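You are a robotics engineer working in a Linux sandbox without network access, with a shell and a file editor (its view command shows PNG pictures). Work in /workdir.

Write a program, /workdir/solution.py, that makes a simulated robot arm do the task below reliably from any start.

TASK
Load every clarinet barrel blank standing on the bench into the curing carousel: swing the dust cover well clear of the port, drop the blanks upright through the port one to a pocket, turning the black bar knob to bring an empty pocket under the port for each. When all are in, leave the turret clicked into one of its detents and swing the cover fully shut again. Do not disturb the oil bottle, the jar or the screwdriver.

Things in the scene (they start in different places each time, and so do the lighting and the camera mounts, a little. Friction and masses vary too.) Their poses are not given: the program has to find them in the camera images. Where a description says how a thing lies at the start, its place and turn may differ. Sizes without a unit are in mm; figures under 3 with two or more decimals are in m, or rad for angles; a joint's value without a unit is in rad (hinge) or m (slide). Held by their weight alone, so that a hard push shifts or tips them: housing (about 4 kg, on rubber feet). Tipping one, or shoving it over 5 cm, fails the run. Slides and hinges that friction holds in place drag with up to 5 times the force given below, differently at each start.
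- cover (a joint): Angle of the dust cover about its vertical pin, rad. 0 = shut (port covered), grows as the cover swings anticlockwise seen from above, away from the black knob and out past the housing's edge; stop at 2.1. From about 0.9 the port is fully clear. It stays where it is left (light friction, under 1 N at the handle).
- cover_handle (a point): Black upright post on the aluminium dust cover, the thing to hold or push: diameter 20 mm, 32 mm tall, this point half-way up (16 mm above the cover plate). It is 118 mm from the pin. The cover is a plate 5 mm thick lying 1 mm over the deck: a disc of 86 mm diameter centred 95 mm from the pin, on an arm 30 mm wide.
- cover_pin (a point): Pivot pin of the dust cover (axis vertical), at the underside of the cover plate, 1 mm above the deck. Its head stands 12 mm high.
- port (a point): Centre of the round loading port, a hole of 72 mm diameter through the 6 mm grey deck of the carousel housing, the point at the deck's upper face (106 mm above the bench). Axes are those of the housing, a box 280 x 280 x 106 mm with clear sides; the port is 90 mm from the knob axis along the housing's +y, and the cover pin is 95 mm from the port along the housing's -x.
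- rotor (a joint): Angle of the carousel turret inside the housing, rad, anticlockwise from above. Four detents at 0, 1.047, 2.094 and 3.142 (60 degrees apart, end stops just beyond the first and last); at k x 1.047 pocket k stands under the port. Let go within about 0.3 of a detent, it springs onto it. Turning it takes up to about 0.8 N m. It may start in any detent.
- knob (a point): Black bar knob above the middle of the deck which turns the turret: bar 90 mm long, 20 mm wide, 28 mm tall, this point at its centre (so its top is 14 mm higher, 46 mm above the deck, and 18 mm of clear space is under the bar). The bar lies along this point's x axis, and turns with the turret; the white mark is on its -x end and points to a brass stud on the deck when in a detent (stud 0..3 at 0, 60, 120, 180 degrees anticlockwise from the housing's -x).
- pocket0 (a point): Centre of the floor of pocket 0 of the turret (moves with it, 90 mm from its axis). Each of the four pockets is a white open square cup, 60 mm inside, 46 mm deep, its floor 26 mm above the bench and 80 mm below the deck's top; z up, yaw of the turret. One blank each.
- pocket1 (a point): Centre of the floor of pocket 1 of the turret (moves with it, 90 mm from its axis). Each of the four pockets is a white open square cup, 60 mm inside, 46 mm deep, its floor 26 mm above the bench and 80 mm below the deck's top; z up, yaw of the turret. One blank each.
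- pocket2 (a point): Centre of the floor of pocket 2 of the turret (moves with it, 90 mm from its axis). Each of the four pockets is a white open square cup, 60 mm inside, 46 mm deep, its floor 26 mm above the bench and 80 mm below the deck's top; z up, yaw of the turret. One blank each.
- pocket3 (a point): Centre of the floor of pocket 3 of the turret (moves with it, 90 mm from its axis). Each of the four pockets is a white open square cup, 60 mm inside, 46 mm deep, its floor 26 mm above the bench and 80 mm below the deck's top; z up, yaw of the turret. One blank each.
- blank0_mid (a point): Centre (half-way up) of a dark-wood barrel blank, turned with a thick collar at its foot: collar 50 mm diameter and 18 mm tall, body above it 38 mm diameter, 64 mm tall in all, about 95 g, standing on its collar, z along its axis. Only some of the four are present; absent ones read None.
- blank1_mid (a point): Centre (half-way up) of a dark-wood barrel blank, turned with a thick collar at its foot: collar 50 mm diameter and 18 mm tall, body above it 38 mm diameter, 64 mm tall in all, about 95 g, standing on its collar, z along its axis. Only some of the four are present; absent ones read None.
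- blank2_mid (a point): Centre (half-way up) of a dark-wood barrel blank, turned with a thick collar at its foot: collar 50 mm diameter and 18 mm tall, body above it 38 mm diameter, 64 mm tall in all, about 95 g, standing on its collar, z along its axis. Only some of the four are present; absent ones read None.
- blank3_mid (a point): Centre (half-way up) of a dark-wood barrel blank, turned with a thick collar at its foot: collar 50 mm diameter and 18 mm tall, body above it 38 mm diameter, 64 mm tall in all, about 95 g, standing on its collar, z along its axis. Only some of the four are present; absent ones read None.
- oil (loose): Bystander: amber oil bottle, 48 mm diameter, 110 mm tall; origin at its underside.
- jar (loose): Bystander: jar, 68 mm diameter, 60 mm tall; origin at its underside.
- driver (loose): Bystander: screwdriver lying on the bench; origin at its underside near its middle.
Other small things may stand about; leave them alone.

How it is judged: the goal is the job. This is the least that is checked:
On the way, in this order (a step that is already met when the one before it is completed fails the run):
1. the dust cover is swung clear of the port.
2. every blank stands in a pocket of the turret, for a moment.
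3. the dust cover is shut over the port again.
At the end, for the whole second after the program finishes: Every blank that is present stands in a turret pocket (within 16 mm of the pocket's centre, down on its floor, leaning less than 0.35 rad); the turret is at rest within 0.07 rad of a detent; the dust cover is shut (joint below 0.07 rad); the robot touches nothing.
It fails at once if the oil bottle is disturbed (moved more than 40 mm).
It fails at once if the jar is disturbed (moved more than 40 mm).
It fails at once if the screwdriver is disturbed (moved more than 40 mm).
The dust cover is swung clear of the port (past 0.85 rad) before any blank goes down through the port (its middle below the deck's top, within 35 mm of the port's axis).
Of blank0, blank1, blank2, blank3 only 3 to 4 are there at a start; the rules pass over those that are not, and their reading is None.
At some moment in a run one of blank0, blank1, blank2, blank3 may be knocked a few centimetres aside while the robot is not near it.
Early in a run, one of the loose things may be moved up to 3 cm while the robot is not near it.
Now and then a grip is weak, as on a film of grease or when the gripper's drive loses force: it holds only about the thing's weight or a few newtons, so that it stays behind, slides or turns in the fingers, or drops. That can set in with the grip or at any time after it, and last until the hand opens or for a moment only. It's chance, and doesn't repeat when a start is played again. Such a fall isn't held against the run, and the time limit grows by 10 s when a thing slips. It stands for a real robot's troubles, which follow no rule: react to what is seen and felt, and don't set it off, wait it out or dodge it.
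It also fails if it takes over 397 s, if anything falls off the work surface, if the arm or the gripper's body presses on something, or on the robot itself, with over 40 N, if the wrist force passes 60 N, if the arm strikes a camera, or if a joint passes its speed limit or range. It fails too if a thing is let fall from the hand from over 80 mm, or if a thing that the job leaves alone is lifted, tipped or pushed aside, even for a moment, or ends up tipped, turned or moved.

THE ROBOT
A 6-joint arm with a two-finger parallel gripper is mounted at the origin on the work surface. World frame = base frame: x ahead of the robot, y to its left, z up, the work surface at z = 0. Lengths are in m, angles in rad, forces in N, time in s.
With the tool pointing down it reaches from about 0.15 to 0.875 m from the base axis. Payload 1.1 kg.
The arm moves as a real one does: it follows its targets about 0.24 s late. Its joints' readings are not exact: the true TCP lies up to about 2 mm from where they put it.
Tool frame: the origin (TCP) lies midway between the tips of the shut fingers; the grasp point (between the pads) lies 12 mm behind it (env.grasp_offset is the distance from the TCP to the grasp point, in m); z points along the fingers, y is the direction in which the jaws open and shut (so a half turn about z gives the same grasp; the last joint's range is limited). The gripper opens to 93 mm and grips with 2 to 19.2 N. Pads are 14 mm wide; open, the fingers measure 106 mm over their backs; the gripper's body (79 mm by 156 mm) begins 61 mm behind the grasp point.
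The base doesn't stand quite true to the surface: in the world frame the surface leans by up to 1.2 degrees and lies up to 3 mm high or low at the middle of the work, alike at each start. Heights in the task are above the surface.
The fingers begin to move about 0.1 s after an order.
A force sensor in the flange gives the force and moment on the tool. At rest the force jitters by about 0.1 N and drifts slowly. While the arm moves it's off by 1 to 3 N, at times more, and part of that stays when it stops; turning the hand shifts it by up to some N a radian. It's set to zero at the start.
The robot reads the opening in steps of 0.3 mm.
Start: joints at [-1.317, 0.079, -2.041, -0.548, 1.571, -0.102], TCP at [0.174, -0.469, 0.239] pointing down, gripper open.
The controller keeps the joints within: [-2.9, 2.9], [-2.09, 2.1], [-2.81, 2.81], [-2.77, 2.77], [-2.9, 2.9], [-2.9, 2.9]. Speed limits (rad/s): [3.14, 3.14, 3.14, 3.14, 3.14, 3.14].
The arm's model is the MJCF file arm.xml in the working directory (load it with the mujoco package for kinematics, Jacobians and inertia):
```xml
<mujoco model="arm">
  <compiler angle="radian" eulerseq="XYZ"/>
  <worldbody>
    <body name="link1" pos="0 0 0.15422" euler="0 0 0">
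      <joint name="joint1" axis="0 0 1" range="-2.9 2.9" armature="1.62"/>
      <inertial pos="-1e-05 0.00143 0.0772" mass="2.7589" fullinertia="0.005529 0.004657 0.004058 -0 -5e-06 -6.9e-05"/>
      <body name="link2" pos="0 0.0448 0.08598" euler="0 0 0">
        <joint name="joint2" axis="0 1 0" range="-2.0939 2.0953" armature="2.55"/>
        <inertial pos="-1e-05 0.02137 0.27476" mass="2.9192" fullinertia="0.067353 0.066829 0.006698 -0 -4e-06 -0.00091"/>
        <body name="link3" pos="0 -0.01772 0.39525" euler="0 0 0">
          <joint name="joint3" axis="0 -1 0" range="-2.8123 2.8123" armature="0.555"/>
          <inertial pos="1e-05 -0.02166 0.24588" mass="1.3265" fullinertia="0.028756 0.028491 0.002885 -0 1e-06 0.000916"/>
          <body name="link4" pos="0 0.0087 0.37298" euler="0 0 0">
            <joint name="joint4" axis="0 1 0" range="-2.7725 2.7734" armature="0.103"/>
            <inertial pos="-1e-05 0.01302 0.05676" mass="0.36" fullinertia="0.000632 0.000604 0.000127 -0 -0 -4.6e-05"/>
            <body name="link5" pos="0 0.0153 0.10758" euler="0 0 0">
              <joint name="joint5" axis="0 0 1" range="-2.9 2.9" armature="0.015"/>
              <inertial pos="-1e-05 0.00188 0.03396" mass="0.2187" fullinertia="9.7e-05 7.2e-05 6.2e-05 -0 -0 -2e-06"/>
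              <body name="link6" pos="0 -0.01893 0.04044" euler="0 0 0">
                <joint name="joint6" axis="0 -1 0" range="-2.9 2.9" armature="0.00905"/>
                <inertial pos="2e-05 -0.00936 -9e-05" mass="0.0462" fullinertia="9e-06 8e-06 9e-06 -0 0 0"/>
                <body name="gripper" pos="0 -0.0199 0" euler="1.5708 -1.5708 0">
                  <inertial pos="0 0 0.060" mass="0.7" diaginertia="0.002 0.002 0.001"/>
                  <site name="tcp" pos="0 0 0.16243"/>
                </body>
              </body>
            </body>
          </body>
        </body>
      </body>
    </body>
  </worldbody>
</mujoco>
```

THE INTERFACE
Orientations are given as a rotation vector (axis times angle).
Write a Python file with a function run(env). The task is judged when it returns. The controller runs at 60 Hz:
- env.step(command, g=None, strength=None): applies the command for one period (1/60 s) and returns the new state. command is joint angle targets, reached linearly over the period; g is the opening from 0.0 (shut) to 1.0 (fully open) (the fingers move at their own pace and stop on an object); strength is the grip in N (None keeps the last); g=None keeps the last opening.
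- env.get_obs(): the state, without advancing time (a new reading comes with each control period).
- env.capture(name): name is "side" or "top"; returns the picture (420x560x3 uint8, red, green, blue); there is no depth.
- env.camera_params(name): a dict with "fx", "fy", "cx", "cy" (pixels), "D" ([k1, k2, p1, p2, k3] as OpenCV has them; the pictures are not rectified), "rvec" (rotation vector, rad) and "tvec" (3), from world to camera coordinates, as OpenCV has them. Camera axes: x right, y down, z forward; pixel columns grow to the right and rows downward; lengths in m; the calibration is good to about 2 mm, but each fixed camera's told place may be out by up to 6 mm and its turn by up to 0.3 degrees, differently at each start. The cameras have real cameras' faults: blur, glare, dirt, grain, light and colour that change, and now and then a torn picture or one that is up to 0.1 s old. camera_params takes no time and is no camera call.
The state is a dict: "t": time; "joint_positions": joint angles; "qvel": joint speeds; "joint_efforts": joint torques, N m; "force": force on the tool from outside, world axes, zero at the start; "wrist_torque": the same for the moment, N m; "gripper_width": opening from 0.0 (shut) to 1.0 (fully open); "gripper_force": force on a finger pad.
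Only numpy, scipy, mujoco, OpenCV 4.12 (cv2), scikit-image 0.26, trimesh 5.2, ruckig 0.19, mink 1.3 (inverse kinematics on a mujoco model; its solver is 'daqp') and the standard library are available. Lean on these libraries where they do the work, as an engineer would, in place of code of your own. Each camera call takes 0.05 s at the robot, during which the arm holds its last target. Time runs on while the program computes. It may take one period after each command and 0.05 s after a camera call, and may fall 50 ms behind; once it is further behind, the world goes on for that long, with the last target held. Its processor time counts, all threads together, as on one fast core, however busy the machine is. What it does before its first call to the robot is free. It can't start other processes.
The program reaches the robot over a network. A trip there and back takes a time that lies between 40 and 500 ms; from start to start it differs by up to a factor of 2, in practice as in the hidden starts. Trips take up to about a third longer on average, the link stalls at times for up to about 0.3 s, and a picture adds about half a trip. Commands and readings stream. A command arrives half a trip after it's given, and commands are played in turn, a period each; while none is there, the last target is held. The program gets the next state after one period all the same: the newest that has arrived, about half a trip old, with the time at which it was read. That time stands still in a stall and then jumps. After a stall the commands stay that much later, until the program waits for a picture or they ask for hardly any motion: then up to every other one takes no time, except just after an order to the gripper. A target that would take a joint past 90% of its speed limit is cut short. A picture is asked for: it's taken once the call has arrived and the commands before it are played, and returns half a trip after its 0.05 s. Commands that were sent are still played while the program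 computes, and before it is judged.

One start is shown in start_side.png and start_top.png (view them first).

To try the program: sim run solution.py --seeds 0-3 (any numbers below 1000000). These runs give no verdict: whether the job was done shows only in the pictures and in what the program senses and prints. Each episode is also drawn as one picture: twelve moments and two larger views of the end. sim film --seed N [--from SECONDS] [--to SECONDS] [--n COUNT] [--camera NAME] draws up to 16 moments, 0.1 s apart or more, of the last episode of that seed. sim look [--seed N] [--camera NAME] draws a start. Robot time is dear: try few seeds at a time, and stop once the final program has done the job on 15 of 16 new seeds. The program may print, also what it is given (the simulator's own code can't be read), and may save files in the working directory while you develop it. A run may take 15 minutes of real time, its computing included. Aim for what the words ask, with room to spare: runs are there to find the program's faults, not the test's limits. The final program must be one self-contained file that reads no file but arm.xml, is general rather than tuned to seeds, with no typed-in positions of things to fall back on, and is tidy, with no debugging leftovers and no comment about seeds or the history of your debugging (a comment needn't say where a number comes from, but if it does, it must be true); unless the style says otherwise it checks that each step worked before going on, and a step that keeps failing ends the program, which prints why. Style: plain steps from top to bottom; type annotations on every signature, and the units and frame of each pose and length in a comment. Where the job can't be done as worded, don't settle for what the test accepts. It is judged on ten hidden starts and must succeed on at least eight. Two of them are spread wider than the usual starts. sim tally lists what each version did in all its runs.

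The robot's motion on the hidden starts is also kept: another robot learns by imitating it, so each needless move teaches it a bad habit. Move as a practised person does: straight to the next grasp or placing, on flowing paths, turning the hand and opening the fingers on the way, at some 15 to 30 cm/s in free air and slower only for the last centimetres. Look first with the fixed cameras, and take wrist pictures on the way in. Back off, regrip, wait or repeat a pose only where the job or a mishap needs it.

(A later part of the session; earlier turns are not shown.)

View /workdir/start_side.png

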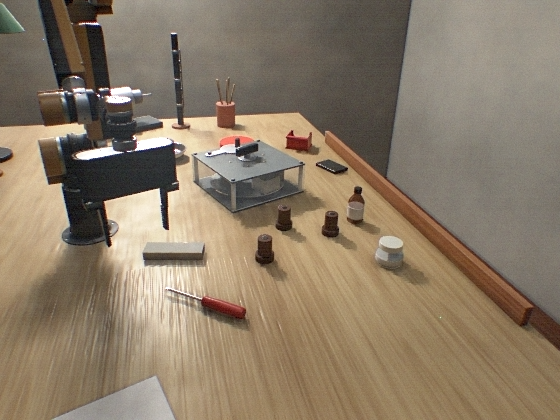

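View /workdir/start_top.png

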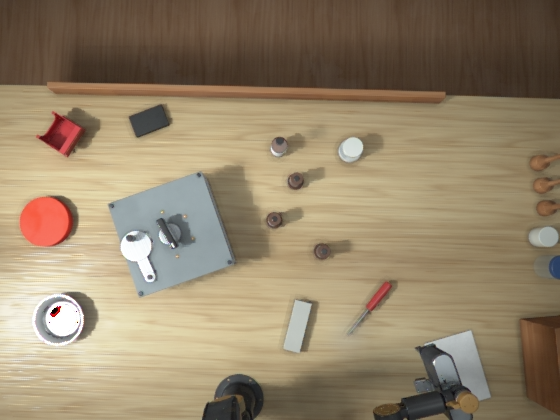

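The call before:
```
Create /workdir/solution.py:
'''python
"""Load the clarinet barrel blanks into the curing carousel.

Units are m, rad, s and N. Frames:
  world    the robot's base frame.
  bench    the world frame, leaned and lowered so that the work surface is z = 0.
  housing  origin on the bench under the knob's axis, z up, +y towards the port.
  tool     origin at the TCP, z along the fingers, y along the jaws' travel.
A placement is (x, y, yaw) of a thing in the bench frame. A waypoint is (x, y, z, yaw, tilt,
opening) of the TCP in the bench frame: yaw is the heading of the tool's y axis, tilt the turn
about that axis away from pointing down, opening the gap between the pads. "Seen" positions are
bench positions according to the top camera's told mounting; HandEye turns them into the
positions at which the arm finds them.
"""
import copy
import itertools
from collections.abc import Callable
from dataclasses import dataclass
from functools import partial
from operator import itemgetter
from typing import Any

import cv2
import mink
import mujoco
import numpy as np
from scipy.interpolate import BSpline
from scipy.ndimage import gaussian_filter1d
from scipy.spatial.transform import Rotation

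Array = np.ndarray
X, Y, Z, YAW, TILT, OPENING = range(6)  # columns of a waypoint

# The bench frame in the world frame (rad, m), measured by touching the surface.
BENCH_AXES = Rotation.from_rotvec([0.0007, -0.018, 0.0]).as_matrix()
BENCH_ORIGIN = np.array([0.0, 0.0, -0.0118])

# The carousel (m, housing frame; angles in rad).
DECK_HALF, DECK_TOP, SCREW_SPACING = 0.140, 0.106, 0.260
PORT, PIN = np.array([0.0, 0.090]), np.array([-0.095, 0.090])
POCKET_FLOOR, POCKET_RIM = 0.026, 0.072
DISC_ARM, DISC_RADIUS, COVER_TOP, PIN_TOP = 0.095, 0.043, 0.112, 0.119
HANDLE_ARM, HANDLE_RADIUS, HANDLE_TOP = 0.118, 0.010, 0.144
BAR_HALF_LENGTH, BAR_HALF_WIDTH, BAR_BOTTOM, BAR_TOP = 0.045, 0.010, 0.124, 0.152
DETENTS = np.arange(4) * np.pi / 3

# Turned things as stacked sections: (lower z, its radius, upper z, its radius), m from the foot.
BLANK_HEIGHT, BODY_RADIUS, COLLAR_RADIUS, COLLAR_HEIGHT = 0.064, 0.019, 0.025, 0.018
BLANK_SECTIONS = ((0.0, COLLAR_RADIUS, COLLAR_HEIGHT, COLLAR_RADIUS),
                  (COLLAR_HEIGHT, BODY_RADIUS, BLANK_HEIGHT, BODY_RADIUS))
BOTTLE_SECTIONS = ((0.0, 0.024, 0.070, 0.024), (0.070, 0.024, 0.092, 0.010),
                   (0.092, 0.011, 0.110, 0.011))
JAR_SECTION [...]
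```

    return bare


# --------------------------------------------------------------------------------------- arm

def tool_axes(yaw: float, tilt: float) -> Array:
    """The tool's axes as columns in the bench frame, for a waypoint's yaw and tilt (rad)."""
    return Rotation.from_euler("ZXY", [yaw + np.pi / 2, np.pi, tilt]).as_matrix()


def feasible_yaw(spot: Array, yaw: Array | float) -> Array:
    """The nearest yaw (rad) that the last joint allows with the hand over a bench spot (m)."""
    middle = bearing(spot) + 1.5 * np.pi - 0.05
    return np.clip(yaw, middle - 2.75, middle + 2.75)


def line(start: Array, end: Array) -> Array:
    """Waypoints on a straight line, without the start."""
    return np.linspace(start, end, 41)[1:]


def changed(waypoint: Array, column: int, value: float) -> Array:
    """A copy of a waypoint with one entry replaced."""
    result = waypoint.copy()
    result[column] = value
    return result


def timed(path: Array, speeds: Array) -> Array:
    """A waypoint for each period along a path, from rest to rest within its speeds (m/s)."""
    moves = np.diff(path[:, :OPENING] * [1, 1, 1, TURN_LENGTH, TURN_LENGTH], axis=0)
    lengths = np.linalg.norm(moves, axis=1)
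    kept = np.r_[True, lengths > 1e-7]
    if kept.sum() < 3:
        return path[-1:]
    path, speeds, moves, lengths = path[kept], speeds[kept], moves[kept[1:]], lengths[kept[1:]]
    bends = np.linalg.norm(np.diff(moves[:, :3] / lengths[:, None], axis=0), axis=1)
    radii = (lengths[1:] + lengths[:-1]) / (2 * bends + 1e-9)
    speeds = np.minimum(speeds, np.r_[0, np.sqrt(1.5 * ACCELERATION * radii) + 0.02, 0])
    stations = np.r_[0, np.cumsum(lengths)]
    speeds = np.sqrt(speeds ** 2 + 2 * ACCELERATION * np.abs(stations[:, None] - stations)).min(1)
    times = np.r_[0, np.cumsum(2 * lengths / (speeds[1:] + speeds[:-1]))]
    ticks = np.arange(-3 * PERIOD, times[-1] + 4 * PERIOD, PERIOD)
    stream = np.column_stack([np.interp(ticks, times, column) for column in path.T])
    return np.vstack([gaussian_filter1d(stream, 2.5, axis=0, mode="nearest"), path[-1]])


class Arm:
    """Streams waypoints to the robot and keeps its newest state."""

    def __init__(self, env: Any) -> None:
        self.env = env
        self.model = mujoco.MjModel.from_xml_path("arm.xml")
        self.data = mujoco.MjData(self.model)
        self.task = mink.FrameTask("tcp", "site", position_cost=1.0, orientation_cost=0.3)
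        self.limits = [mink.ConfigurationLimit(self.model)]
        self.state = env.get_obs()
        self.configuration = mink.Configuration(self.model, self.state["joint_positions"])
        self.strength = 10.0  # N
        tcp, axes = self.measure()
        yaw = unwrapped(bearing(axes[:, Y]), bearing(tcp) + 1.5 * np.pi)
        self.target = np.r_[tcp, yaw, 0.0, FULL_OPENING]  # the waypoint last sent
        self.last_move = np.zeros(6)  # its change over the last period

    @property
    def opening(self) -> float:
        """The measured gap between the pads, m."""
        return float(self.state["gripper_width"]) * FULL_OPENING

    def measure(self) -> tuple[Array, Array]:
        """The measured TCP (m) and tool axes in the bench frame."""
        self.data.qpos[:] = self.state["joint_positions"]
        mujoco.mj_kinematics(self.model, self.data)
        site = self.data.site("tcp")
        return (site.xpos - BENCH_ORIGIN) @ BENCH_AXES, BENCH_AXES.T @ site.xmat.reshape(3, 3)

    def skeleton(self) -> tuple[Array, Array]:
        """Measured points (m, bench frame) along the wrist, and along the whole arm and hand."""
        tcp, axes = self.measure()
        shoulder, elbow, joint = ((self.data.body(name).xpos - BENCH_ORIGIN) @ BENCH_AXES
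                                  for name in ("link2", "link3", "link4"))
        wrist = np.vstack([np.linspace(joint, tcp - 0.200 * axes[:, Z], 15),
                           np.linspace(tcp - 0.165 * axes[:, Z], tcp - 0.240 * axes[:, Z], 8)])
        hand = lattice((0,), np.linspace(-0.06, 0.06, 5), (-0.08, -0.12, -0.16)) @ axes.T + tcp
        return wrist, np.vstack([np.linspace(shoulder, elbow, 20), np.linspace(elbow, joint, 20),
                                 wrist, hand, tcp])

    def solve(self, configuration: mink.Configuration, waypoint: Array, rounds: int) -> float:
        """Move a configuration towards a waypoint; returns the pose error left (m and rad)."""
        self.task.set_target(mink.SE3.from_rotation_and_translation(
            mink.SO3.from_matrix(BENCH_AXES @ tool_axes(waypoint[YAW], waypoint[TILT])),
            BENCH_AXES @ waypoint[:3] + BENCH_ORIGIN))
        for _ in range(rounds):
            step = mink.solve_ik(configuration, [self.task], 1.0, "daqp", 1e-6, limits=self.limits)
            configuration.integrate_inplace(step, 1.0)
        return float(np.linalg.norm(self.task.compute_error(configuration)))

    def can_follow(self, waypoints: Array) -> bool:
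        """Whether the joints can take the hand through waypoints, from where it is now."""
        trial = mink.Configuration(self.model, self.configuration.q)
        return all(self.solve(trial, waypoint, 4) < 0.002 and np.abs(trial.q[3:]).max() < 2.86
                   for waypoint in waypoints)

    def send(self, waypoint: Array) -> None:
        """Command a waypoint for one period."""
        if self.solve(self.configuration, waypoint, 2) > 0.01:
            raise Failure(f"the arm cannot reach {np.round(waypoint[:3], 3)}")
        self.target, self.last_move = waypoint.copy(), waypoint - self.target
        self.state = self.env.step(self.configuration.q, waypoint[OPENING] / FULL_OPENING,
                                   self.strength)

    def hold(self, seconds: float, opening: float | None = None) -> None:
        """Stay in place, with a new opening (m) if one is given."""
        waypoint = self.target if opening is None else changed(self.target, OPENING, opening)
        for _ in range(max(1, round(seconds / PERIOD))):
            self.send(waypoint)

    def follow(self, waypoints: Array, speeds: Array | float,
               stop: Callable[[], bool] | None = None) -> bool:
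        """Flow along waypoints within their speeds (m/s); False as soon as `stop` is true."""
        speeds = np.broadcast_to(speeds, len(waypoints) + 1) if np.isscalar(speeds) \
            else np.r_[0.0, speeds]
        for waypoint in timed(np.vstack([self.target, waypoints]), speeds):
            self.send(waypoint)
            if stop is not None and stop():
                return False
        return True

    def halt(self) -> None:
        """Break a path off: brake, and take back any descent that the arm has not yet made."""
        move = self.last_move * [1, 1, self.last_move[Z] > 0, 1, 1, 0]
        climb_back = np.clip(self.measure()[0][Z] + 0.003 - self.target[Z], 0, 0.04)
        for share in np.linspace(1, 0, 12)[1:]:
            waypoint = self.target + share * move
            waypoint[Z] += climb_back / 11
            self.send(waypoint)

    def close(self, strength: float) -> None:
        """Let the hand settle and start the fingers gripping with a strength, N."""
        self.hold(SETTLE - 0.08)
        self.strength = strength
        self.hold(0.08, 0.0)

    def gripped(self) -> float:
        """Wait until the closing fingers have stopped; returns the opening, m."""
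        recent: list[float] = []
        while len(recent) < 90 and self.opening > 0.004:
            recent.append(self.opening)
            still = len(recent) > 4 and np.ptp(recent[-5:]) < 0.0005
            if still and self.state["gripper_force"] > 0.2:
                break
            self.hold(PERIOD)
        return self.opening


class HandEye:
    """The top camera's error across the bench, learnt from where it sees the gripper's lid."""

    NOISE = 0.0007  # m, of one sighting

    def __init__(self, eye: Array) -> None:
        self.eye = eye  # m, bench frame
        self.points: list[Array] = []  # where the lid was (x, y, z; m, bench frame)
        self.errors: list[Array] = []  # seen minus true (x, y; m)

    def covariance(self, first: list[Array], second: list[Array]) -> Array:
        """Covariance (m^2) of the errors at two sets of points: a misplaced camera, and a rest."""
        def modes(point: Array) -> Array:
            ray = point - self.eye
            moves = np.c_[0.003 * np.eye(3), 0.0026 * np.cross(np.eye(3), ray).T]
            return moves[:2] - np.outer(ray[:2] / ray[Z], moves[Z])

        gaps = np.linalg.norm(np.array(first)[:, None] - np.array(second), axis=-1)
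        rest = np.kron(0.0008 ** 2 * np.exp(-0.5 * (gaps / 0.3) ** 2), np.eye(2))
        return np.vstack([*map(modes, first)]) @ np.vstack([*map(modes, second)]).T + rest

    def predict(self, point: Array) -> tuple[Array, Array]:
        """Expected seen minus true (x, y; m) at a bench point, and its standard deviation."""
        mean, spread = np.zeros(2), self.covariance([point], [point])
        if self.points:
            known = self.covariance(self.points, self.points)
            cross = self.covariance(self.points, [point])
            gain = np.linalg.solve(known + self.NOISE ** 2 * np.eye(len(known)), cross).T
            mean, spread = gain @ np.hstack(self.errors), spread - gain @ cross
        return mean, np.sqrt(np.diag(spread) + self.NOISE ** 2)

    def true(self, seen: Array, height: float) -> Array:
        """Where the arm finds (x, y; m, bench frame) what is seen at a height (m)."""
        return seen[:2] - self.predict(np.r_[seen[:2], height])[0]

    def sight(self, top: Picture, arm: Arm) -> None:
        """Learn from a picture just taken with the hand at rest, if it shows the lid well."""
        tcp, axes = arm.measure()
        lid = tcp - LID_HEIGHT * axes[:, Z]

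        def border(radius: float) -> Array:
            half = np.vstack([ring((0, LID_HALF_SPAN, 0), radius, 28)[:15],
                              lattice((-radius, radius), np.linspace(0.02, 0.05, 5), (0,))])
            return np.vstack([half, half * [1, -1, 1]]) @ axes.T + lid

        def score(shifts: Array) -> Array:
            moves = np.c_[shifts, np.zeros(len(shifts))][:, None]
            return top.contrast(inner[shown] + moves, outer[shown] + moves, 0.3)

        inner, outer = border(LID_RADIUS - 0.002), border(LID_RADIUS + 0.002)
        pixels = top.project(outer)
        in_frame = ((pixels > 6) & (pixels < np.array(top.grey.shape[::-1]) - 7)).all(1)
        shown = in_frame & ~top.hides(arm.skeleton()[0], inner, 0.032)
        if shown.sum() < 12 or axes[Z, Z] > -0.999:
            return
        expected, spread = self.predict(lid)
        shifts = expected + lattice(*[np.linspace(-3.5, 3.5, 21)] * 2) * spread
        error, quality = climb(score, shifts[score(shifts).argmax()], 0.0008)
        if quality > 0.28 and (np.abs(error - expected) < 4.5 * spread).all():
            self.points.append(lid)
            self.errors.append(error)


# ------------------------------------------------------------------------------------- scene

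@dataclass
class Scene:
    """What is known of the bench; positions are as seen (m, bench frame), angles in rad."""

    hand_eye: HandEye
    housing: Array  # placement
    cover: float
    rotor: float
    blanks: list[Blank]  # those still to load, but for one that is in the hand or lost
    bystanders: list[Array]  # upright cylinders (x, y, radius, top)
    empty: list[int]  # pockets without a blank
    backdrop: Picture  # the first from the top camera, with the blanks painted out
    picture: Picture  # the newest from the top camera

    def spot(self, point: Array, height: float) -> Array:
        """Where the arm finds (x, y; bench frame) a point (x, y) of the housing at a height."""
        return self.hand_eye.true(on_housing(self.housing, point), height)

    def posts(self) -> Array:
        """All that stands up from bench or deck, as cylinders (x, y, radius, top)."""
        fittings = [(np.zeros(2), 0.030, COVER_TOP), (PIN, 0.008, PIN_TOP),
                    (PIN + DISC_ARM * heading(self.cover), DISC_RADIUS, COVER_TOP),
                    (PIN + HANDLE_ARM * heading(self.cover), HANDLE_RADIUS, HANDLE_TOP),
                    *((along * heading(self.rotor), 0.014, BAR_TOP)
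                      for along in np.linspace(-0.036, 0.036, 5))]
        return np.array([
            *([*on_housing(self.housing, point), radius, top] for point, radius, top in fittings),
            *([*blank.place[:2], COLLAR_RADIUS if blank.toppled is None else 0.05,
               blank.place[Z] + BLANK_HEIGHT] for blank in self.blanks),
            *(thing + [0, 0, 0.03, 0] for thing in self.bystanders)])  # they may have been moved

    def skyline(self, spots: Array, radius: float) -> Array:
        """Height of the tallest known thing within a radius of bench spots (x, y)."""
        posts = self.posts()
        gaps = np.linalg.norm(spots[..., None, :2] - posts[:, :2], axis=-1) - posts[:, 2]
        deck = DECK_TOP * (beyond_deck(self.housing, spots) < radius)
        return np.maximum(((gaps < radius) * posts[:, 3]).max(-1), deck)

    def room(self, points: Array) -> Array:
        """Level distance from bench points (x, y, z) to the nearest known thing as high as they."""
        posts = self.posts()
        gaps = np.linalg.norm(points[..., None, :2] - posts[:, :2], axis=-1) - posts[:, 2]
        gaps = np.where(points[..., None, Z] < posts[:, 3] + 0.004, gaps, 1.0).min(-1)
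        walls = np.where(points[..., Z] < DECK_TOP + 0.004, beyond_deck(self.housing, points), 1.0)
        return np.minimum(gaps, walls)

    def unclaimed(self, place: Array) -> bool:
        """Whether no known blank, no bystander and not the knob is at a seen place."""
        taken = [blank.place for blank in self.blanks] + self.bystanders + [self.housing]
        return all(np.linalg.norm(place[:2] - other[:2]) > 0.036 for other in taken)

    def nearest_detent(self) -> float:
        """The angle of the detent that the turret is closest to."""
        return float(DETENTS[np.argmin(np.abs(DETENTS - self.rotor))])


def look(arm: Arm, scene: Scene) -> None:
    """Take a top picture with the hand at rest, and learn the camera's error from it."""
    scene.picture = Picture(arm.env, "top")
    arm.state = arm.env.get_obs()
    scene.hand_eye.sight(scene.picture, arm)


def read_carousel(arm: Arm, scene: Scene) -> None:
    """Update housing, turret and cover from the newest picture, as far as it shows them."""
    top = scene.picture
    housing, housing_fit = fit_housing(top, scene.housing)
    if housing_fit > max(0.85, housing_score(top, scene.housing)[0] + 0.12):
        scene.housing = housing
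    handle = on_housing(scene.housing, PIN + HANDLE_ARM * heading(scene.cover))
    parts = np.array([[*scene.housing[:2], BAR_TOP], [*handle, HANDLE_TOP]])
    knob_hidden, cover_hidden = top.hides(arm.skeleton()[1], parts, 0.04)
    rotor, knob_fit = read_knob(top, scene.housing)
    if knob_fit > 0.7 and not knob_hidden:
        # Close to where the turret was pushed, the picture is no surer than the push.
        scene.rotor = rotor if abs(rotor - scene.rotor) > 0.075 else (rotor + scene.rotor) / 2
    cover, cover_fit = read_cover(top, scene.housing, scene.cover)
    if cover_fit > 0.7 and not cover_hidden:
        scene.cover = cover


def track_blanks(arm: Arm, scene: Scene) -> None:
    """Update the standing blanks from the newest picture, following one that was knocked aside."""
    top, links = scene.picture, arm.skeleton()[1]
    for blank in scene.blanks:
        if blank.toppled is not None or top.hides(links, blank.solid()[1], 0.03).any():
            continue
        fits = [fit_standing(top, blank.place)]
        if fits[0][0] < 0.9:
            for score, foot in find_standing(top, scene.housing, blank.place[Z]):
                distance = np.linalg.norm(foot - blank.place)
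                if distance < 0.036 or (distance < 0.13 and scene.unclaimed(foot)):
                    fits.append((score - 0.15, foot))
        score, foot = max(fits, key=itemgetter(0))
        if score > 0.55:
            blank.place = foot


def stray_score(scene: Scene, side: Picture, links: Array, blank: Blank) -> float:
    """How well both cameras bear out a guess at a blank that was not there at first: up to 1.5."""
    solid = blank.solid()
    now, at_first = (match(picture, picture.layer_for(blank.place[Z]), solid, 1)[0]
                     for picture in (scene.picture, scene.backdrop))
    if now < at_first + 0.2 or not scene.unclaimed(blank.place) \
            or scene.picture.hides(links, solid[1], 0.035).any():
        return 0.0
    return now + 0.5 * match(side, side.grey, solid, 4)[0]


def toppled_guesses(scene: Scene, links: Array, height: float) -> list[Blank]:
    """Toppled blanks, either way round, fitted to new dark shapes at a height (m)."""
    top, rated = scene.picture, []
    for angle in np.arange(8) * np.pi / 8:
        shape = Blank(np.zeros(3), angle).solid()
        for place in resting_places(top, scene.housing, shape, 0.25, height)[:25]:
            patch, surround = (ring(place + [0, 0, BODY_RADIUS], radius, 12)[None]
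                               for radius in (0.013, 0.07))
            now, at_first = (np.median(picture.at(picture.layer_for(height), surround))
                             - picture.at(picture.layer_for(height), patch).mean()
                             for picture in (top, scene.backdrop))
            if now > max(0.0, at_first) + 0.05 and scene.unclaimed(place) \
                    and not top.hides(links, place[None], 0.05)[0]:
                rated.append((now - at_first, place))
    guesses = []
    for _, place in distinct(rated, 0.025)[:4]:
        rough = fit_toppled(top, place, np.arange(18) * np.pi / 9, 5)
        headings = rough.toppled + np.linspace(-0.24, 0.24, 7)
        guesses += [fit_toppled(top, rough.place, headings, 2),
                    fit_toppled(top, rough.place, headings + np.pi, 7)]
    return guesses


def find_stray(scene: Scene, side: Picture, links: Array) -> Blank | None:
    """A blank, upright or toppled, that the newest picture shows and the scene does not know."""
    rate, levels = partial(stray_score, scene, side, links), (0.0, DECK_TOP)
    guesses = [Blank(foot) for height in levels
               for _, foot in find_standing(scene.picture, scene.housing, height)]
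    if all(rate(blank) < 1.3 for blank in guesses):
        guesses += [blank for height in levels for blank in toppled_guesses(scene, links, height)]
    best = max(guesses, key=rate, default=None)
    return best if best is not None and rate(best) > 0.95 else None


# ---------------------------------------------------------------------------------- planning

def arch(scene: Scene, start: Array, goal: Array, radius: float, hang: float) -> Array:
    """Waypoints up from a start, over all that is known and straight down to a goal.

    radius and hang (m) are how far the hand and its load reach round and below the TCP.
    """
    ends = np.array([start, goal])
    floors = np.maximum(scene.skyline(ends, radius), 0.03) + hang
    rise, fall = (changed(end, Z, max(end[Z], floor)) for end, floor in zip(ends, floors))
    distance = float(np.linalg.norm(goal[:2] - start[:2]))

    # A spline with its inner control points raised as little as will clear the skyline.
    bend = min(1 / 3, 0.1 / (distance + 1e-6))
    shares = np.array([0, 0, bend, 1 - bend, 1, 1])
    knots = np.r_[0, 0, 0, np.linspace(0, 1, 4), 1, 1, 1]
    basis = BSpline.design_matrix(np.linspace(0, 1, 81), knots, 3).toarray()
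    curve = rise + np.outer(basis @ shares, fall - rise)
    least = min(0.04, 0.35 * distance) * (ends[:, Z] < floors + 0.02)
    lifts = least + lattice(*[np.arange(0, 0.3, 0.01)] * 2)
    heights = curve[:, Z] + lifts @ (np.array([1 - shares, shares]) * [0, 1, 1, 1, 1, 0]) @ basis.T
    runs = np.linalg.norm(np.diff(curve[:, :2], axis=0), axis=1)
    shortfall = np.clip(scene.skyline(curve, radius) + hang - heights, 0, None).max(1)
    curve[:, Z] = heights[np.argmin(np.hypot(np.diff(heights), runs).sum(1) + 10 * shortfall)]
    return np.vstack([line(start, rise), curve[1:], line(fall, goal)])


def slowing(path: Array, distance: float, speed: float) -> Array:
    """Speeds (m/s) for a path: cruising, but for the last distance (m) before its end."""
    return np.where(np.linalg.norm(path[:, :3] - path[-1, :3], axis=1) < distance, speed, CRUISE)


@dataclass
class Grasp:
    """A way to take a blank."""

    pose: Array  # waypoint, bench frame
    effort: float  # as rad of needless turning
    width: float = 2 * BODY_RADIUS  # m between the pads when it is held
    rights: bool = False  # whether a toppled blank held so can be stood up


def upright_grasps(arm: Arm, scene: Scene, blank: Blank) -> list[Grasp]:
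    """Grasps from above all round a standing blank."""
    height = blank.place[Z] + GRIP_HEIGHT
    spot = scene.hand_eye.true(blank.place, height)
    yaws = np.unique(feasible_yaw(spot, np.arange(0, 8.5, 0.1)))
    at_port = scene.housing[2] + np.pi
    return [Grasp(np.r_[spot, height, yaw, 0, opening],
                  abs(yaw - arm.target[YAW]) + 1.1 * abs(yaw - at_port) - 30 * opening)
            for yaw, opening in lattice(yaws, (0.076, 0.056))]


def toppled_grasps(scene: Scene, blank: Blank) -> list[Grasp]:
    """Grasps of a toppled blank: across its body, or end to end where there is no room for that."""
    spot = scene.hand_eye.true(blank.place, blank.place[Z] + BODY_RADIUS)
    middle = spot - (GRIP_HEIGHT - BLANK_HEIGHT / 2) * heading(blank.toppled)
    grasps = []
    for quarter in range(-8, 9):
        wanted = blank.toppled + quarter * np.pi / 2
        yaw = feasible_yaw(spot, wanted)
        if abs(yaw - wanted) > 0.1:
            continue
        if quarter % 2 == 0:
            grasps += [Grasp(np.r_[middle, blank.place[Z] + height, yaw, 0, opening],
                             4 + 30 * (height - opening), BLANK_HEIGHT + 0.002)
                       for height, opening in lattice((0.016, 0.03), (0.092, 0.08))]
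        else:
            # The gripper's bulky side must face the blank's top to end up away from the bench.
            rights = quarter % 4 == 1
            grasps += [Grasp(np.r_[spot, blank.place[Z] + 0.012, yaw, tilt, opening],
                             (-3 * tilt if rights else 3) - 30 * opening, rights=rights)
                       for tilt, opening in lattice((0, 0.15, 0.3) if rights else (0,),
                                                    (0.076, 0.064, 0.052))]
    return grasps


def hand_points(pose: Array) -> Array:
    """Bench points (m) round the outside of fingers, gripper and wrist at a waypoint."""
    back = pose[OPENING] / 2 + 0.007
    fingers = lattice((-PAD_HALF_WIDTH, PAD_HALF_WIDTH), (-back, back), (0, -0.035))
    body = lattice((-0.022, 0.022), np.linspace(-0.078, 0.078, 5), (-0.073, -0.12))
    bracket = lattice((-0.057,), (-0.015, 0.015), (-0.073,))
    points = np.vstack([fingers, body, bracket, [0, 0, -0.2]])
    points = points @ tool_axes(pose[YAW], pose[TILT]).T + pose[:3]
    under_fourth_joint = points[-1] - np.r_[0.148 * heading(bearing(pose)), 0.065]
    return np.vstack([points, ring(under_fourth_joint, 0.05, 6)])


def choose_grasp(arm: Arm, scene: Scene, blank: Blank) -> Grasp:
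    """The grasp that keeps clear of the blank's neighbours with the least effort."""
    upright = blank.toppled is None
    grasps = upright_grasps(arm, scene, blank) if upright else toppled_grasps(scene, blank)
    room = scene.room(np.array([hand_points(grasp.pose) for grasp in grasps])).min(1)
    crowding = 400 * np.clip(0.015 - room, 0, None)
    best = int(np.argmin([grasp.effort for grasp in grasps] + crowding))
    if room[best] < -0.03:
        raise Failure("there is no room for the fingers round a blank")
    return grasps[best]


def bare_spots(arm: Arm, scene: Scene) -> list[Array]:
    """Placements on bare bench, with room along their x axis for a tipped hand; the best first."""
    radius, angle, skew = lattice(np.arange(0.38, 0.57, 0.03), np.arange(-0.8, 0.8, 0.07),
                                  (-0.5, 0, 0.5)).T
    spots = np.c_[(radius * heading(angle)).T, angle + skew]
    edges = np.hypot(*np.gradient(cv2.GaussianBlur(scene.backdrop.on_bench, (0, 0), 1.5)))
    patch = lattice(np.linspace(-0.08, 0.13, 22), np.linspace(-0.08, 0.08, 17), (0,))
    clutter = np.sort(scene.backdrop.at(edges, placed(patch, spots)))[:, -10:].mean(1)
    sweep = lattice(np.linspace(-0.06, 0.27, 10), np.linspace(-0.08, 0.08, 5), (0.03,))
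    roomy = scene.room(placed(sweep, spots)).min(1) > 0.015
    effort = 30 * clutter + np.linalg.norm(spots[:, :2] - arm.target[:2], axis=1) + 0.1 * abs(skew)
    if not roomy.any():
        raise Failure("there is no bare spot on the bench to put the blank")
    return list(spots[roomy][np.argsort(effort[roomy])])


def next_pocket(scene: Scene) -> int:
    """The pocket to fill next, for the fewest and shortest turns over all the blanks left."""
    def effort(order: tuple[int, ...]) -> float:
        turns = np.abs(np.diff(np.r_[scene.rotor, DETENTS[list(order)]]))
        return float(turns.sum() + 2 * (turns > ON_DETENT).sum())

    return min(itertools.permutations(scene.empty, len(scene.blanks)), key=effort)[0]


def next_blank(scene: Scene) -> Blank:
    """The blank to fetch next: a toppled one first, or else the nearest to the carousel."""
    def rank(blank: Blank) -> tuple[bool, float]:
        return blank.toppled is None, float(beyond_deck(scene.housing, blank.place))

    return min(scene.blanks, key=rank)


# ------------------------------------------------------------------------------------- moves

def report(arm: Arm, text: str) -> None:
    """Print a line of progress."""
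    print(f"{arm.state['t']:5.1f} s  {text}")


def reach(arm: Arm, scene: Scene, goal: Array) -> None:
    """Take the empty hand to a waypoint, turning it and setting the jaws on the way."""
    radius = max(goal[OPENING], arm.target[OPENING]) / 2 + 0.014
    path = arch(scene, arm.target, goal, radius, 0.012)
    arm.follow(path, slowing(path, 0.025, NEAR))


def withdraw(arm: Arm, scene: Scene, inwards: float, sideways: float = 0.0) -> None:
    """Raise the hand, draw it towards the base (m) and round it (rad), and look."""
    radius = max(0.27, float(np.linalg.norm(arm.target[:2])) - inwards)
    spot = radius * heading(bearing(arm.target) + sideways)
    goal = np.r_[spot, max(0.2, arm.target[Z]), feasible_yaw(spot, arm.target[YAW]), 0,
                 arm.target[OPENING]]
    arm.follow(arch(scene, arm.target, goal, 0.05, 0.015), CRUISE)
    arm.hold(2 * SETTLE)
    look(arm, scene)
    read_carousel(arm, scene)


def carry(arm: Arm, path: Array, speeds: Array, short: float) -> str:
    """Carry the held blank along a path that ends downwards: "done", "touched" or "dropped".

    It is done once the hand is measured within `short` (m) of the path's last height.
    """
    lifts: list[float] = []

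    def trouble() -> bool:
        lifts.append(arm.state["force"][Z])
        descending = np.linalg.norm(arm.target[:2] - path[-1, :2]) < 0.001 and len(lifts) > 60
        touched = descending and np.mean(lifts[-3:]) - np.median(lifts[-60:]) > 5
        return touched or arm.opening < 0.03

    smooth = arm.follow(path, speeds, trouble)
    deadline = len(lifts) + 90
    while smooth and arm.measure()[0][Z] > path[-1, Z] + short and len(lifts) < deadline:
        arm.hold(PERIOD)
        smooth = not trouble()
    if smooth:
        return "done"
    arm.halt()
    return "dropped" if arm.opening < 0.03 else "touched"


def set_down(arm: Arm, scene: Scene, goal: Array, feel: float) -> None:
    """Take the held blank to a waypoint, feeling its way for the last `feel` (m), and let go."""
    path = arch(scene, arm.target, goal, 0.05, GRIP_HEIGHT + 0.025)
    carry(arm, path, slowing(path, feel, CREEP), 0.002)
    arm.hold(0.3, min(arm.opening + 0.022, FULL_OPENING))


# ------------------------------------------------------------------------ cover and turret

def swing_cover(arm: Arm, scene: Scene, angle: float) -> bool:
    """Swing the cover to an angle (rad) by its handle; whether the handle stayed in the jaws."""
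    def lost() -> bool:
        return arm.opening < HANDLE_RADIUS

    start, end = scene.housing[2] + scene.cover, scene.housing[2] + angle
    pin = scene.spot(PIN, HANDLE_TOP)
    handle, arrival = pin + HANDLE_ARM * heading(start), pin + HANDLE_ARM * heading(end)
    options = []
    for across in np.pi / 2 + np.pi * np.arange(-1, 3):  # the pads face along the handle's arc
        first = np.clip(arm.target[YAW], start + across - 0.4, start + across + 0.4)
        last = np.clip(first, end + across - 0.4, end + across + 0.4)
        barred = feasible_yaw(handle, first) != first or feasible_yaw(arrival, last) != last
        options.append((barred, abs(first - arm.target[YAW]) + abs(last - first), first, last))
    _, _, first, last = min(options)
    reach(arm, scene, np.r_[handle, COVER_TOP + 0.01, first, 0, 0.046])
    arm.close(8.0)
    look(arm, scene)
    held = abs(arm.gripped() - 2 * HANDLE_RADIUS) < 0.007
    if held:
        pin = scene.spot(PIN, HANDLE_TOP)
        lever = arm.target[:2] - pin
        path = line(arm.target, changed(arm.target, YAW, last))
        angles = line(np.array(unwrapped(bearing(lever), start)), np.array(end))
        path[:, :2] = pin + np.linalg.norm(lever) * heading(angles).T
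        held = arm.follow(path, 0.18, lost)
        arm.hold(SETTLE - 0.1)
    arm.hold(0.1, 0.036)
    return held


def set_cover(arm: Arm, scene: Scene, angle: float) -> None:
    """Swing the cover to an angle (rad), trying again if the handle gets away."""
    for _ in range(ATTEMPTS):
        if swing_cover(arm, scene, angle):
            scene.cover = angle
            report(arm, f"cover swung to {angle:.2f} rad")
            return
        report(arm, "the cover's handle was not held")
        withdraw(arm, scene, 0.3)
    raise Failure("the cover's handle keeps getting away")


def turn_knob(arm: Arm, scene: Scene, angle: float) -> None:
    """Turn the turret to an angle (rad), one finger pushing on each end of the bar, and look.

    Friction can hold the turret short of a detent, so the push goes all the way.
    """
    def jammed() -> bool:
        return abs(arm.state["wrist_torque"][Z]) > 2.5

    opening, slack, give = 0.072, 0.18, 0.02  # m; rad clear of the bar at first; rad lost to load
    corner = np.hypot(opening / 2, PAD_HALF_WIDTH)
    touch = np.arcsin(BAR_HALF_WIDTH / corner) + np.arcsin(PAD_HALF_WIDTH / corner)  # jaws to bar
    way = np.sign(angle - scene.rotor)
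    axis = scene.spot(np.zeros(2), BAR_TOP)
    bar = scene.housing[2] + np.pi * np.arange(-2, 4)
    first, last = bar + scene.rotor - way * (touch + slack), bar + angle - way * (touch - give)
    barred = (feasible_yaw(axis, first) != first) | (feasible_yaw(axis, last) != last)
    turning = np.abs(first - arm.target[YAW]) + 0.5 * np.abs(last - np.pi - scene.housing[2])
    best = np.argmin(turning + 100 * barred)
    reach(arm, scene, np.r_[axis, BAR_TOP - 0.02, first[best], 0, opening])
    path = line(arm.target, changed(arm.target, YAW, last[best]))
    if not arm.follow(path, np.where(np.abs(path[:, YAW] - last[best]) < 0.1, 0.07, 0.19), jammed):
        arm.follow(line(arm.target, changed(arm.target, YAW, arm.target[YAW] - 0.6 * way)), CRUISE)
        raise Failure("the turret is jammed")
    arm.hold(SETTLE)
    look(arm, scene)
    arm.hold(PERIOD, opening + 0.008)
    scene.rotor = angle


# ------------------------------------------------------------------------------------ blanks

def wait_until_still(arm: Arm, scene: Scene, blank: Blank) -> None:
    """Look at a toppled blank until it has stopped rolling."""
    for _ in range(5 * ATTEMPTS):
        now = fit_toppled(scene.picture, blank.place, blank.toppled + np.linspace(-0.4, 0.4, 11), 8)
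        rolled = np.linalg.norm(now.place - blank.place)
        blank.place, blank.toppled = now.place, now.toppled
        if rolled < 0.003:
            return
        look(arm, scene)
    raise Failure("a toppled blank keeps rolling")


def grip(arm: Arm, scene: Scene, blank: Blank) -> Grasp | None:
    """Go to a blank and close on it, checking the carousel meanwhile; None if it is not held."""
    scene.blanks.remove(blank)
    grasp = choose_grasp(arm, scene, blank)
    scene.blanks.append(blank)  # it is in the way of the fingers until they are round it
    reach(arm, scene, grasp.pose)
    scene.blanks.remove(blank)
    arm.close(12.0)
    look(arm, scene)
    read_carousel(arm, scene)
    if abs(arm.gripped() - grasp.width) < 0.005:
        return grasp
    report(arm, "the blank was not between the fingers")
    arm.hold(0.2, min(arm.opening + 0.012, FULL_OPENING))
    return None


def put_in_pocket(arm: Arm, scene: Scene, blank: Blank) -> bool:
    """Carry the held blank through the port into the pocket; whether it was let go in there."""
    pickup = arm.target
    # The pads centre the blank between them, but along them it stays where it stood.
    aside = (scene.hand_eye.true(blank.place, pickup[Z]) - pickup[:2]) \
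        @ heading(pickup[YAW] + np.pi / 2)
    askew = np.clip(scene.rotor - scene.nearest_detent(), -0.04, 0.04)
    centre = scene.spot(PORT[Y] * heading(np.pi / 2 + askew), POCKET_RIM)
    square = scene.housing[2] + np.pi  # the gripper's slim side towards the knob
    yaw = feasible_yaw(centre, np.clip(pickup[YAW], square - 0.3, square + 0.3))
    # It is let go with its collar inside the pocket. At that height the fingertips can press
    # neither on the collar of a blank that caught on the rim, nor on one that has fallen in.
    height = POCKET_FLOOR + BLANK_HEIGHT + 0.003
    goal = np.r_[centre - aside * heading(yaw + np.pi / 2), height, yaw, 0, 0]
    path = arch(scene, pickup, goal, 0.036, GRIP_HEIGHT + 0.022)
    outcome = carry(arm, path, slowing(path, 0.055, NEAR), 0.01)
    if outcome == "done":
        arm.hold(0.1, 2 * BODY_RADIUS + 0.006)
    elif outcome == "touched":
        report(arm, "the blank caught on the way in: setting it down again")
        low = blank.place[Z] + COLLAR_HEIGHT + 0.004
        set_down(arm, scene, changed(pickup, Z, low), 0.024)
    else:
        report(arm, "the blank slipped out of the fingers")
    return outcome == "done"


def stand_up(arm: Arm, scene: Scene) -> None:
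    """Carry a toppled blank to a bare spot, tip the hand until the blank is upright, and let go."""
    tilt = -1.33  # rad; any flatter, and the wrist would come down to the bench
    for spot in bare_spots(arm, scene)[:12]:
        goal = np.r_[spot[:2], GRIP_HEIGHT + 0.003, spot[2] + 1.5 * np.pi, tilt, 0]
        above, tipped = np.r_[goal[:2], 0.2, goal[YAW], 0, 0], changed(goal, Z, 0.11)
        path = np.vstack([arch(scene, arm.target, above, 0.06, 0.05),
                          line(above, tipped), line(tipped, goal)])
        if arm.can_follow(path[::4]):
            break
    else:
        raise Failure("the arm cannot tip the hand at any bare spot")
    carry(arm, path, np.minimum(slowing(path, 0.015, CREEP), 0.22), 0.002)
    arm.hold(0.4, 0.07)
    raised = changed(arm.target, Z, max(0.11, arm.target[Z]))
    level = np.r_[raised[:2], max(0.2, raised[Z]), raised[YAW], 0, raised[OPENING]]
    arm.follow(np.vstack([line(arm.target, raised), line(raised, level)]), 0.22)


def move_aside(arm: Arm, scene: Scene, blank: Blank) -> None:
    """Put the held blank on a bare spot as it is; if toppled, with its top towards the robot."""
    spot = bare_spots(arm, scene)[0]
    turn = 0.0 if blank.toppled is None else spot[2] + np.pi - blank.toppled
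    yaw = feasible_yaw(spot, unwrapped(arm.target[YAW] + turn, bearing(spot) + 1.5 * np.pi))
    set_down(arm, scene, np.r_[spot[:2], arm.target[Z] - blank.place[Z] + 0.001, yaw, 0, 0], 0.015)


def recover(arm: Arm, scene: Scene, pocket: int) -> None:
    """Find the blank that has left the hand: on the bench, on the deck or in the pocket."""
    for inwards, sideways in ((0.18, 0.0), (1.0, 0.0), (1.0, 0.9), (1.0, -1.8)):
        withdraw(arm, scene, inwards, sideways)
        side = Picture(arm.env, "side")
        track_blanks(arm, scene)
        top, links = scene.picture, arm.skeleton()[1]
        port = ring((*on_housing(scene.housing, PORT), DECK_TOP), BODY_RADIUS, 8)
        if abs(scene.rotor - DETENTS[pocket]) < 0.3 and pocket_is_filled(top, scene.housing) \
                and not top.hides(links, port, 0.035).any():
            report(arm, f"the blank has fallen into pocket {pocket}")
            scene.empty.remove(pocket)
            return
        blank = find_stray(scene, side, links)
        if blank is not None:
            posture = "stands" if blank.toppled is None else "lies"
            report(arm, f"the blank {posture} at {np.round(blank.place, 3)}")
            scene.blanks.append(blank)
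            return
    raise Failure("a blank is nowhere to be seen")


def load_next(arm: Arm, scene: Scene) -> None:
    """Bring an empty pocket under the port and put a blank in it, or deal with what hinders that."""
    pocket = next_pocket(scene)
    deck_clear = all(blank.place[Z] == 0 for blank in scene.blanks)
    if abs(scene.rotor - DETENTS[pocket]) > ON_DETENT and deck_clear:
        turn_knob(arm, scene, DETENTS[pocket])
    else:
        look(arm, scene)
    track_blanks(arm, scene)
    blank = next_blank(scene)
    if blank.toppled is not None:
        wait_until_still(arm, scene, blank)

    grasp = grip(arm, scene, blank)
    port_ready = abs(scene.rotor - DETENTS[pocket]) < ON_DETENT + 0.02 and scene.cover > 1.0
    if grasp is None:
        recover(arm, scene, pocket)
    elif grasp.rights:
        stand_up(arm, scene)
        recover(arm, scene, pocket)
    elif blank.toppled is not None or not (port_ready or deck_clear):
        move_aside(arm, scene, blank)
        recover(arm, scene, pocket)
    elif not port_ready:
        report(arm, f"not ready: turret at {scene.rotor:.2f} rad, cover at {scene.cover:.2f} rad")
        arm.hold(0.2, grasp.pose[OPENING])
        scene.blanks.append(blank)
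        if scene.cover <= 1.0:
            set_cover(arm, scene, COVER_OPEN)
    elif put_in_pocket(arm, scene, blank):
        report(arm, f"pocket {pocket} loaded")
        scene.empty.remove(pocket)
    else:
        recover(arm, scene, pocket)


# --------------------------------------------------------------------------------------- job

def survey(arm: Arm) -> Scene:
    """Find everything with the two fixed cameras before the arm moves."""
    for attempt in range(ATTEMPTS):
        top, side = Picture(arm.env, "top"), Picture(arm.env, "side")
        housing, housing_fit = find_housing(top)
        rotor, knob_fit = read_knob(top, housing)
        cover, cover_fit = read_cover(top, housing, 0.0)
        blanks = find_blanks(top, side, housing, 1.5 - 0.07 * attempt)[:len(DETENTS)]
        if housing_fit > 0.85 and knob_fit > 0.6 and cover_fit > 0.5 and len(blanks) >= 3:
            hand_eye = HandEye(top.eye)
            hand_eye.sight(top, arm)
            report(arm, f"{len(blanks)} blanks, turret at {rotor:.2f} rad, cover at {cover:.2f} rad")
            return Scene(hand_eye, housing, cover, rotor, blanks,
                         find_bystanders(top, side, housing, blanks), list(range(len(DETENTS))),
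                         painted_out(top, blanks), top)
    raise Failure("the cameras do not show the carousel and three or four blanks")


def load_blanks(arm: Arm, scene: Scene) -> None:
    """Load the known blanks one after another."""
    setbacks = 0
    while scene.blanks:
        empty = len(scene.empty)
        load_next(arm, scene)
        setbacks = setbacks + 1 if len(scene.empty) == empty else 0
        if setbacks > 2 * ATTEMPTS:
            raise Failure("a blank keeps failing to go into its pocket")


def check_end(arm: Arm, scene: Scene) -> None:
    """Draw back and see that the cover is shut, the turret in a detent and no blank left out."""
    for _ in range(ATTEMPTS):
        withdraw(arm, scene, 0.18)
        if scene.cover > 0.05:
            set_cover(arm, scene, COVER_SHUT)
        elif abs(scene.rotor - scene.nearest_detent()) > ON_DETENT:
            turn_knob(arm, scene, scene.nearest_detent())
        else:
            top, links = scene.picture, arm.skeleton()[1]
            left = [blank for blank in find_blanks(top, Picture(arm.env, "side"), scene.housing, 1.7)
                    if scene.unclaimed(blank.place)
                    and not top.hides(links, blank.solid()[1], 0.05).any()]
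            scene.blanks = left[:len(scene.empty)]
            report(arm, f"cover at {scene.cover:.3f} rad, turret "
                        f"{scene.rotor - scene.nearest_detent():+.3f} rad from a detent, "
                        f"{len(left)} blanks left on the bench")
            return
    raise Failure("the cover does not stay shut, or the turret in a detent")


def run(env: Any) -> None:
    """Open the cover, load every blank, shut the cover and check the result."""
    arm = Arm(env)
    try:
        scene = survey(arm)
        while scene.blanks:  # once, unless the last look shows a blank that was overlooked
            set_cover(arm, scene, COVER_OPEN)
            load_blanks(arm, scene)
            set_cover(arm, scene, COVER_SHUT)
            check_end(arm, scene)
        report(arm, "done")
    except Failure as failure:
        report(arm, f"stopped: {failure}")
```

```bash
cd /workdir/dev; cat > off.py <<'E'
import sys,os,time,pickle,glob,re; sys.path[:0]=['/workdir/dev','/workdir']; os.chdir('/workdir')
import io,contextlib
from common import save,load
import solution as S
from solution import *
class Rp:
    def __init__(s,sd): s.d=pickle.load(open(f'data/r{sd}.pkl','rb')); s.t=0
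    def near(s,n): return min([p for p in s.d['pics'] if p[0]==n],key=lambda p:abs(p[2]['t']-s.t))
    def capture(s,n): return s.near(n)[1]
    def get_obs(s): return s.near('top')[2]
    def camera_params(s,n): return s.d['cam'][n]
class Dry:
    def __init__(s,k): s.d=load(k); s.o=dict(s.d['obs']); s.Q=[]
    def get_obs(s): return s.o
    def capture(s,n): return s.d['img'][n][0]
    def camera_params(s,n): return s.d['cam'][n]
    def step(s,q,g,st):
        s.Q.append(q.copy()); s.o=dict(s.o,joint_positions=q.copy(),t=len(s.Q)/60,gripper_width=max(g,(.038 if st>9 else .02)/.093),gripper_force=20.); return s.o
def quiet(f,*a):
    b=io.StringIO()
    with contextlib.redirect_stdout(b): r=f(*a)
    return r,b.getvalue()
E
cat > t_dry.py <<'E'
from off import *
S.read_carousel=lambda a,s:None; S.look=lambda a,s:None
ce=S.check_end
def end(a,s): withdraw(a,s,.18)
S.check_end=end
rows=[]
for k in range(80):
    e=Dry(k); _,o=quiet(run,e); Q=np.array(e.Q); n=int(o.split()[2])
    rows.append((n,len(Q)/60,np.abs(np.diff(Q,axis=0)).max()*60,np.abs(Q[:,5]).max(),np.abs(Q[:,2]).max(),np.abs(np.diff(Q[:,5])).sum()))
    if 'done' not in o: print(k,o)
R=np.array(rows); print(''.join(str(int(x)) for x in R[:,0])); print(R.min(0).round(2),R.mean(0).round(2),R.max(0).round(2))
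E
python t_dry.py
cat > t_cov.py <<'E'
from off import *
for sd in (9,11,8,2):
    e=Rp(sd); arm=Arm(e); sc,o=quiet(survey,arm); out=[]
    for p in e.d['pics'][2:]:
        if p[0]!='top': continue
        e.t=p[2]['t']; n=len(sc.hand_eye.points); look(arm,sc); out.append('%.2f/%.1f%s'%(*read_cover(sc.picture,sc.housing,1.25),'' if len(sc.hand_eye.points)>n else '*'))
    print(o.strip(),*out[:18])
print(sorted(round(read_cover(t,find_housing(t)[0],0)[1],2) for t in (Picture(Dry(k),'top') for k in range(80)))[:5])
for sd,t in((11,18.1),(11,20.5),(11,30.4),(11,51),(11,54),(11,43),(7,20.5),(10,17.9),(8,20.4)):
    e=Rp(sd); arm=Arm(e); sc,o=quiet(survey,arm); e.t=t; look(arm,sc); read_carousel(arm,sc); side=Picture(e,'side')
    old=sc.blanks; sc.blanks=[Blank(f) for s,f in find_standing(sc.picture,sc.housing,0) if s>.95 and f[0]>.4 and sc.unclaimed(f)|any(np.linalg.norm(f-b.place)<.04 for b in old)]
    t0=time.process_time(); L=arm.skeleton()[1]; b=find_stray(sc,side,L); print(sd,t,b,b and round(stray_score(sc,side,L,b),2),round(time.process_time()-t0,2),pocket_is_filled(sc.picture,sc.housing),bare_spots(arm,sc)[0].round(2))
E
python t_cov.py
```

```text
New file created successfully at /workdir/solution.py
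```

```text
33444333344344434343443333443344443344433444444343344344443344344444343333344333
[ 3.   38.68  1.58  1.56  2.24 12.23] [ 3.55 46.88  1.91  2.28  2.38 19.45] [ 4.   56.95  1.97  2.72  2.49 26.36]
0.2 s  4 blanks, turret at 0.15 rad, cover at 0.03 rad 0.03/1.7 1.23/1.7 1.23/1.7 1.24/1.7 1.23/1.8 1.23/1.8
0.2 s  3 blanks, turret at 0.20 rad, cover at 0.12 rad 0.63/1.1 1.22/0.3 1.22/0.3 1.22/0.8 1.23/1.6 1.22/1.3 1.22/0.4 1.23/1.3 1.22/0.5 1.22/0.3* 1.23/1.4 1.23/1.2 1.22/1.1 1.23/0.8* 1.22/0.4 1.23/1.5 1.22/0.3* 1.22/0.7
0.4 s  3 blanks, turret at 1.15 rad, cover at 0.05 rad 0.44/1.7 1.24/2.7 1.24/2.7 1.24/2.7 1.24/2.7 1.22/2.4 1.24/2.7 1.24/2.7 1.22/2.4 1.24/2.7 1.24/2.7 1.22/2.3 1.24/2.7 1.24/2.7 1.22/2.3 1.24/2.7 1.24/2.7 1.22/2.4
0.3 s  4 blanks, turret at 1.22 rad, cover at 0.18 rad 0.44/1.9 1.24/2.6 1.24/2.6 1.24/2.6 1.24/2.6 1.24/2.6 1.24/2.6 1.24/2.6 1.24/2.6 1.80/1.9 0.01/2.4
[0.85, 1.68, 1.76, 1.79, 1.83]
11 18.1 None None 0.53 False [ 0.36 -0.12 -0.81]
11 20.5 Blank(place=array([0.35939787, 0.01081578, 0.        ]), toppled=3.221592653589793) 1.05 0.63 False [ 0.36 -0.12 -0.81]
11 30.4 Blank(place=array([ 0.31204103, -0.09690181,  0.        ]), toppled=2.283460952792061) 1.15 0.63 False [ 0.4  -0.1  -0.74]
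11 51 Blank(place=array([ 0.28266399, -0.37429219,  0.        ]), toppled=None) 1.34 0.07 False [ 0.4  -0.1  -0.74]
11 54 Blank(place=array([ 0.2822918 , -0.37465724,  0.        ]), toppled=None) 1.32 0.07 False [ 0.4  -0.1  -0.74]
11 43 Blank(place=array([ 0.28266288, -0.37447879,  0.        ]), toppled=None) 1.32 0.07 False [ 0.4  -0.1  -0.74]
7 20.5 Blank(place=array([0.52879595, 0.14515931, 0.106     ]), toppled=1.9853292519943295) 1.32 0.6 False [0.42 0.33 0.67]
10 17.9 Blank(place=array([ 0.55640539, -0.04868918,  0.106     ]), toppled=None) 1.3 0.66 False [0.37 0.34 0.74]
8 20.4 None None 0.67 True [ 0.33 -0.34 -0.8 ]
```

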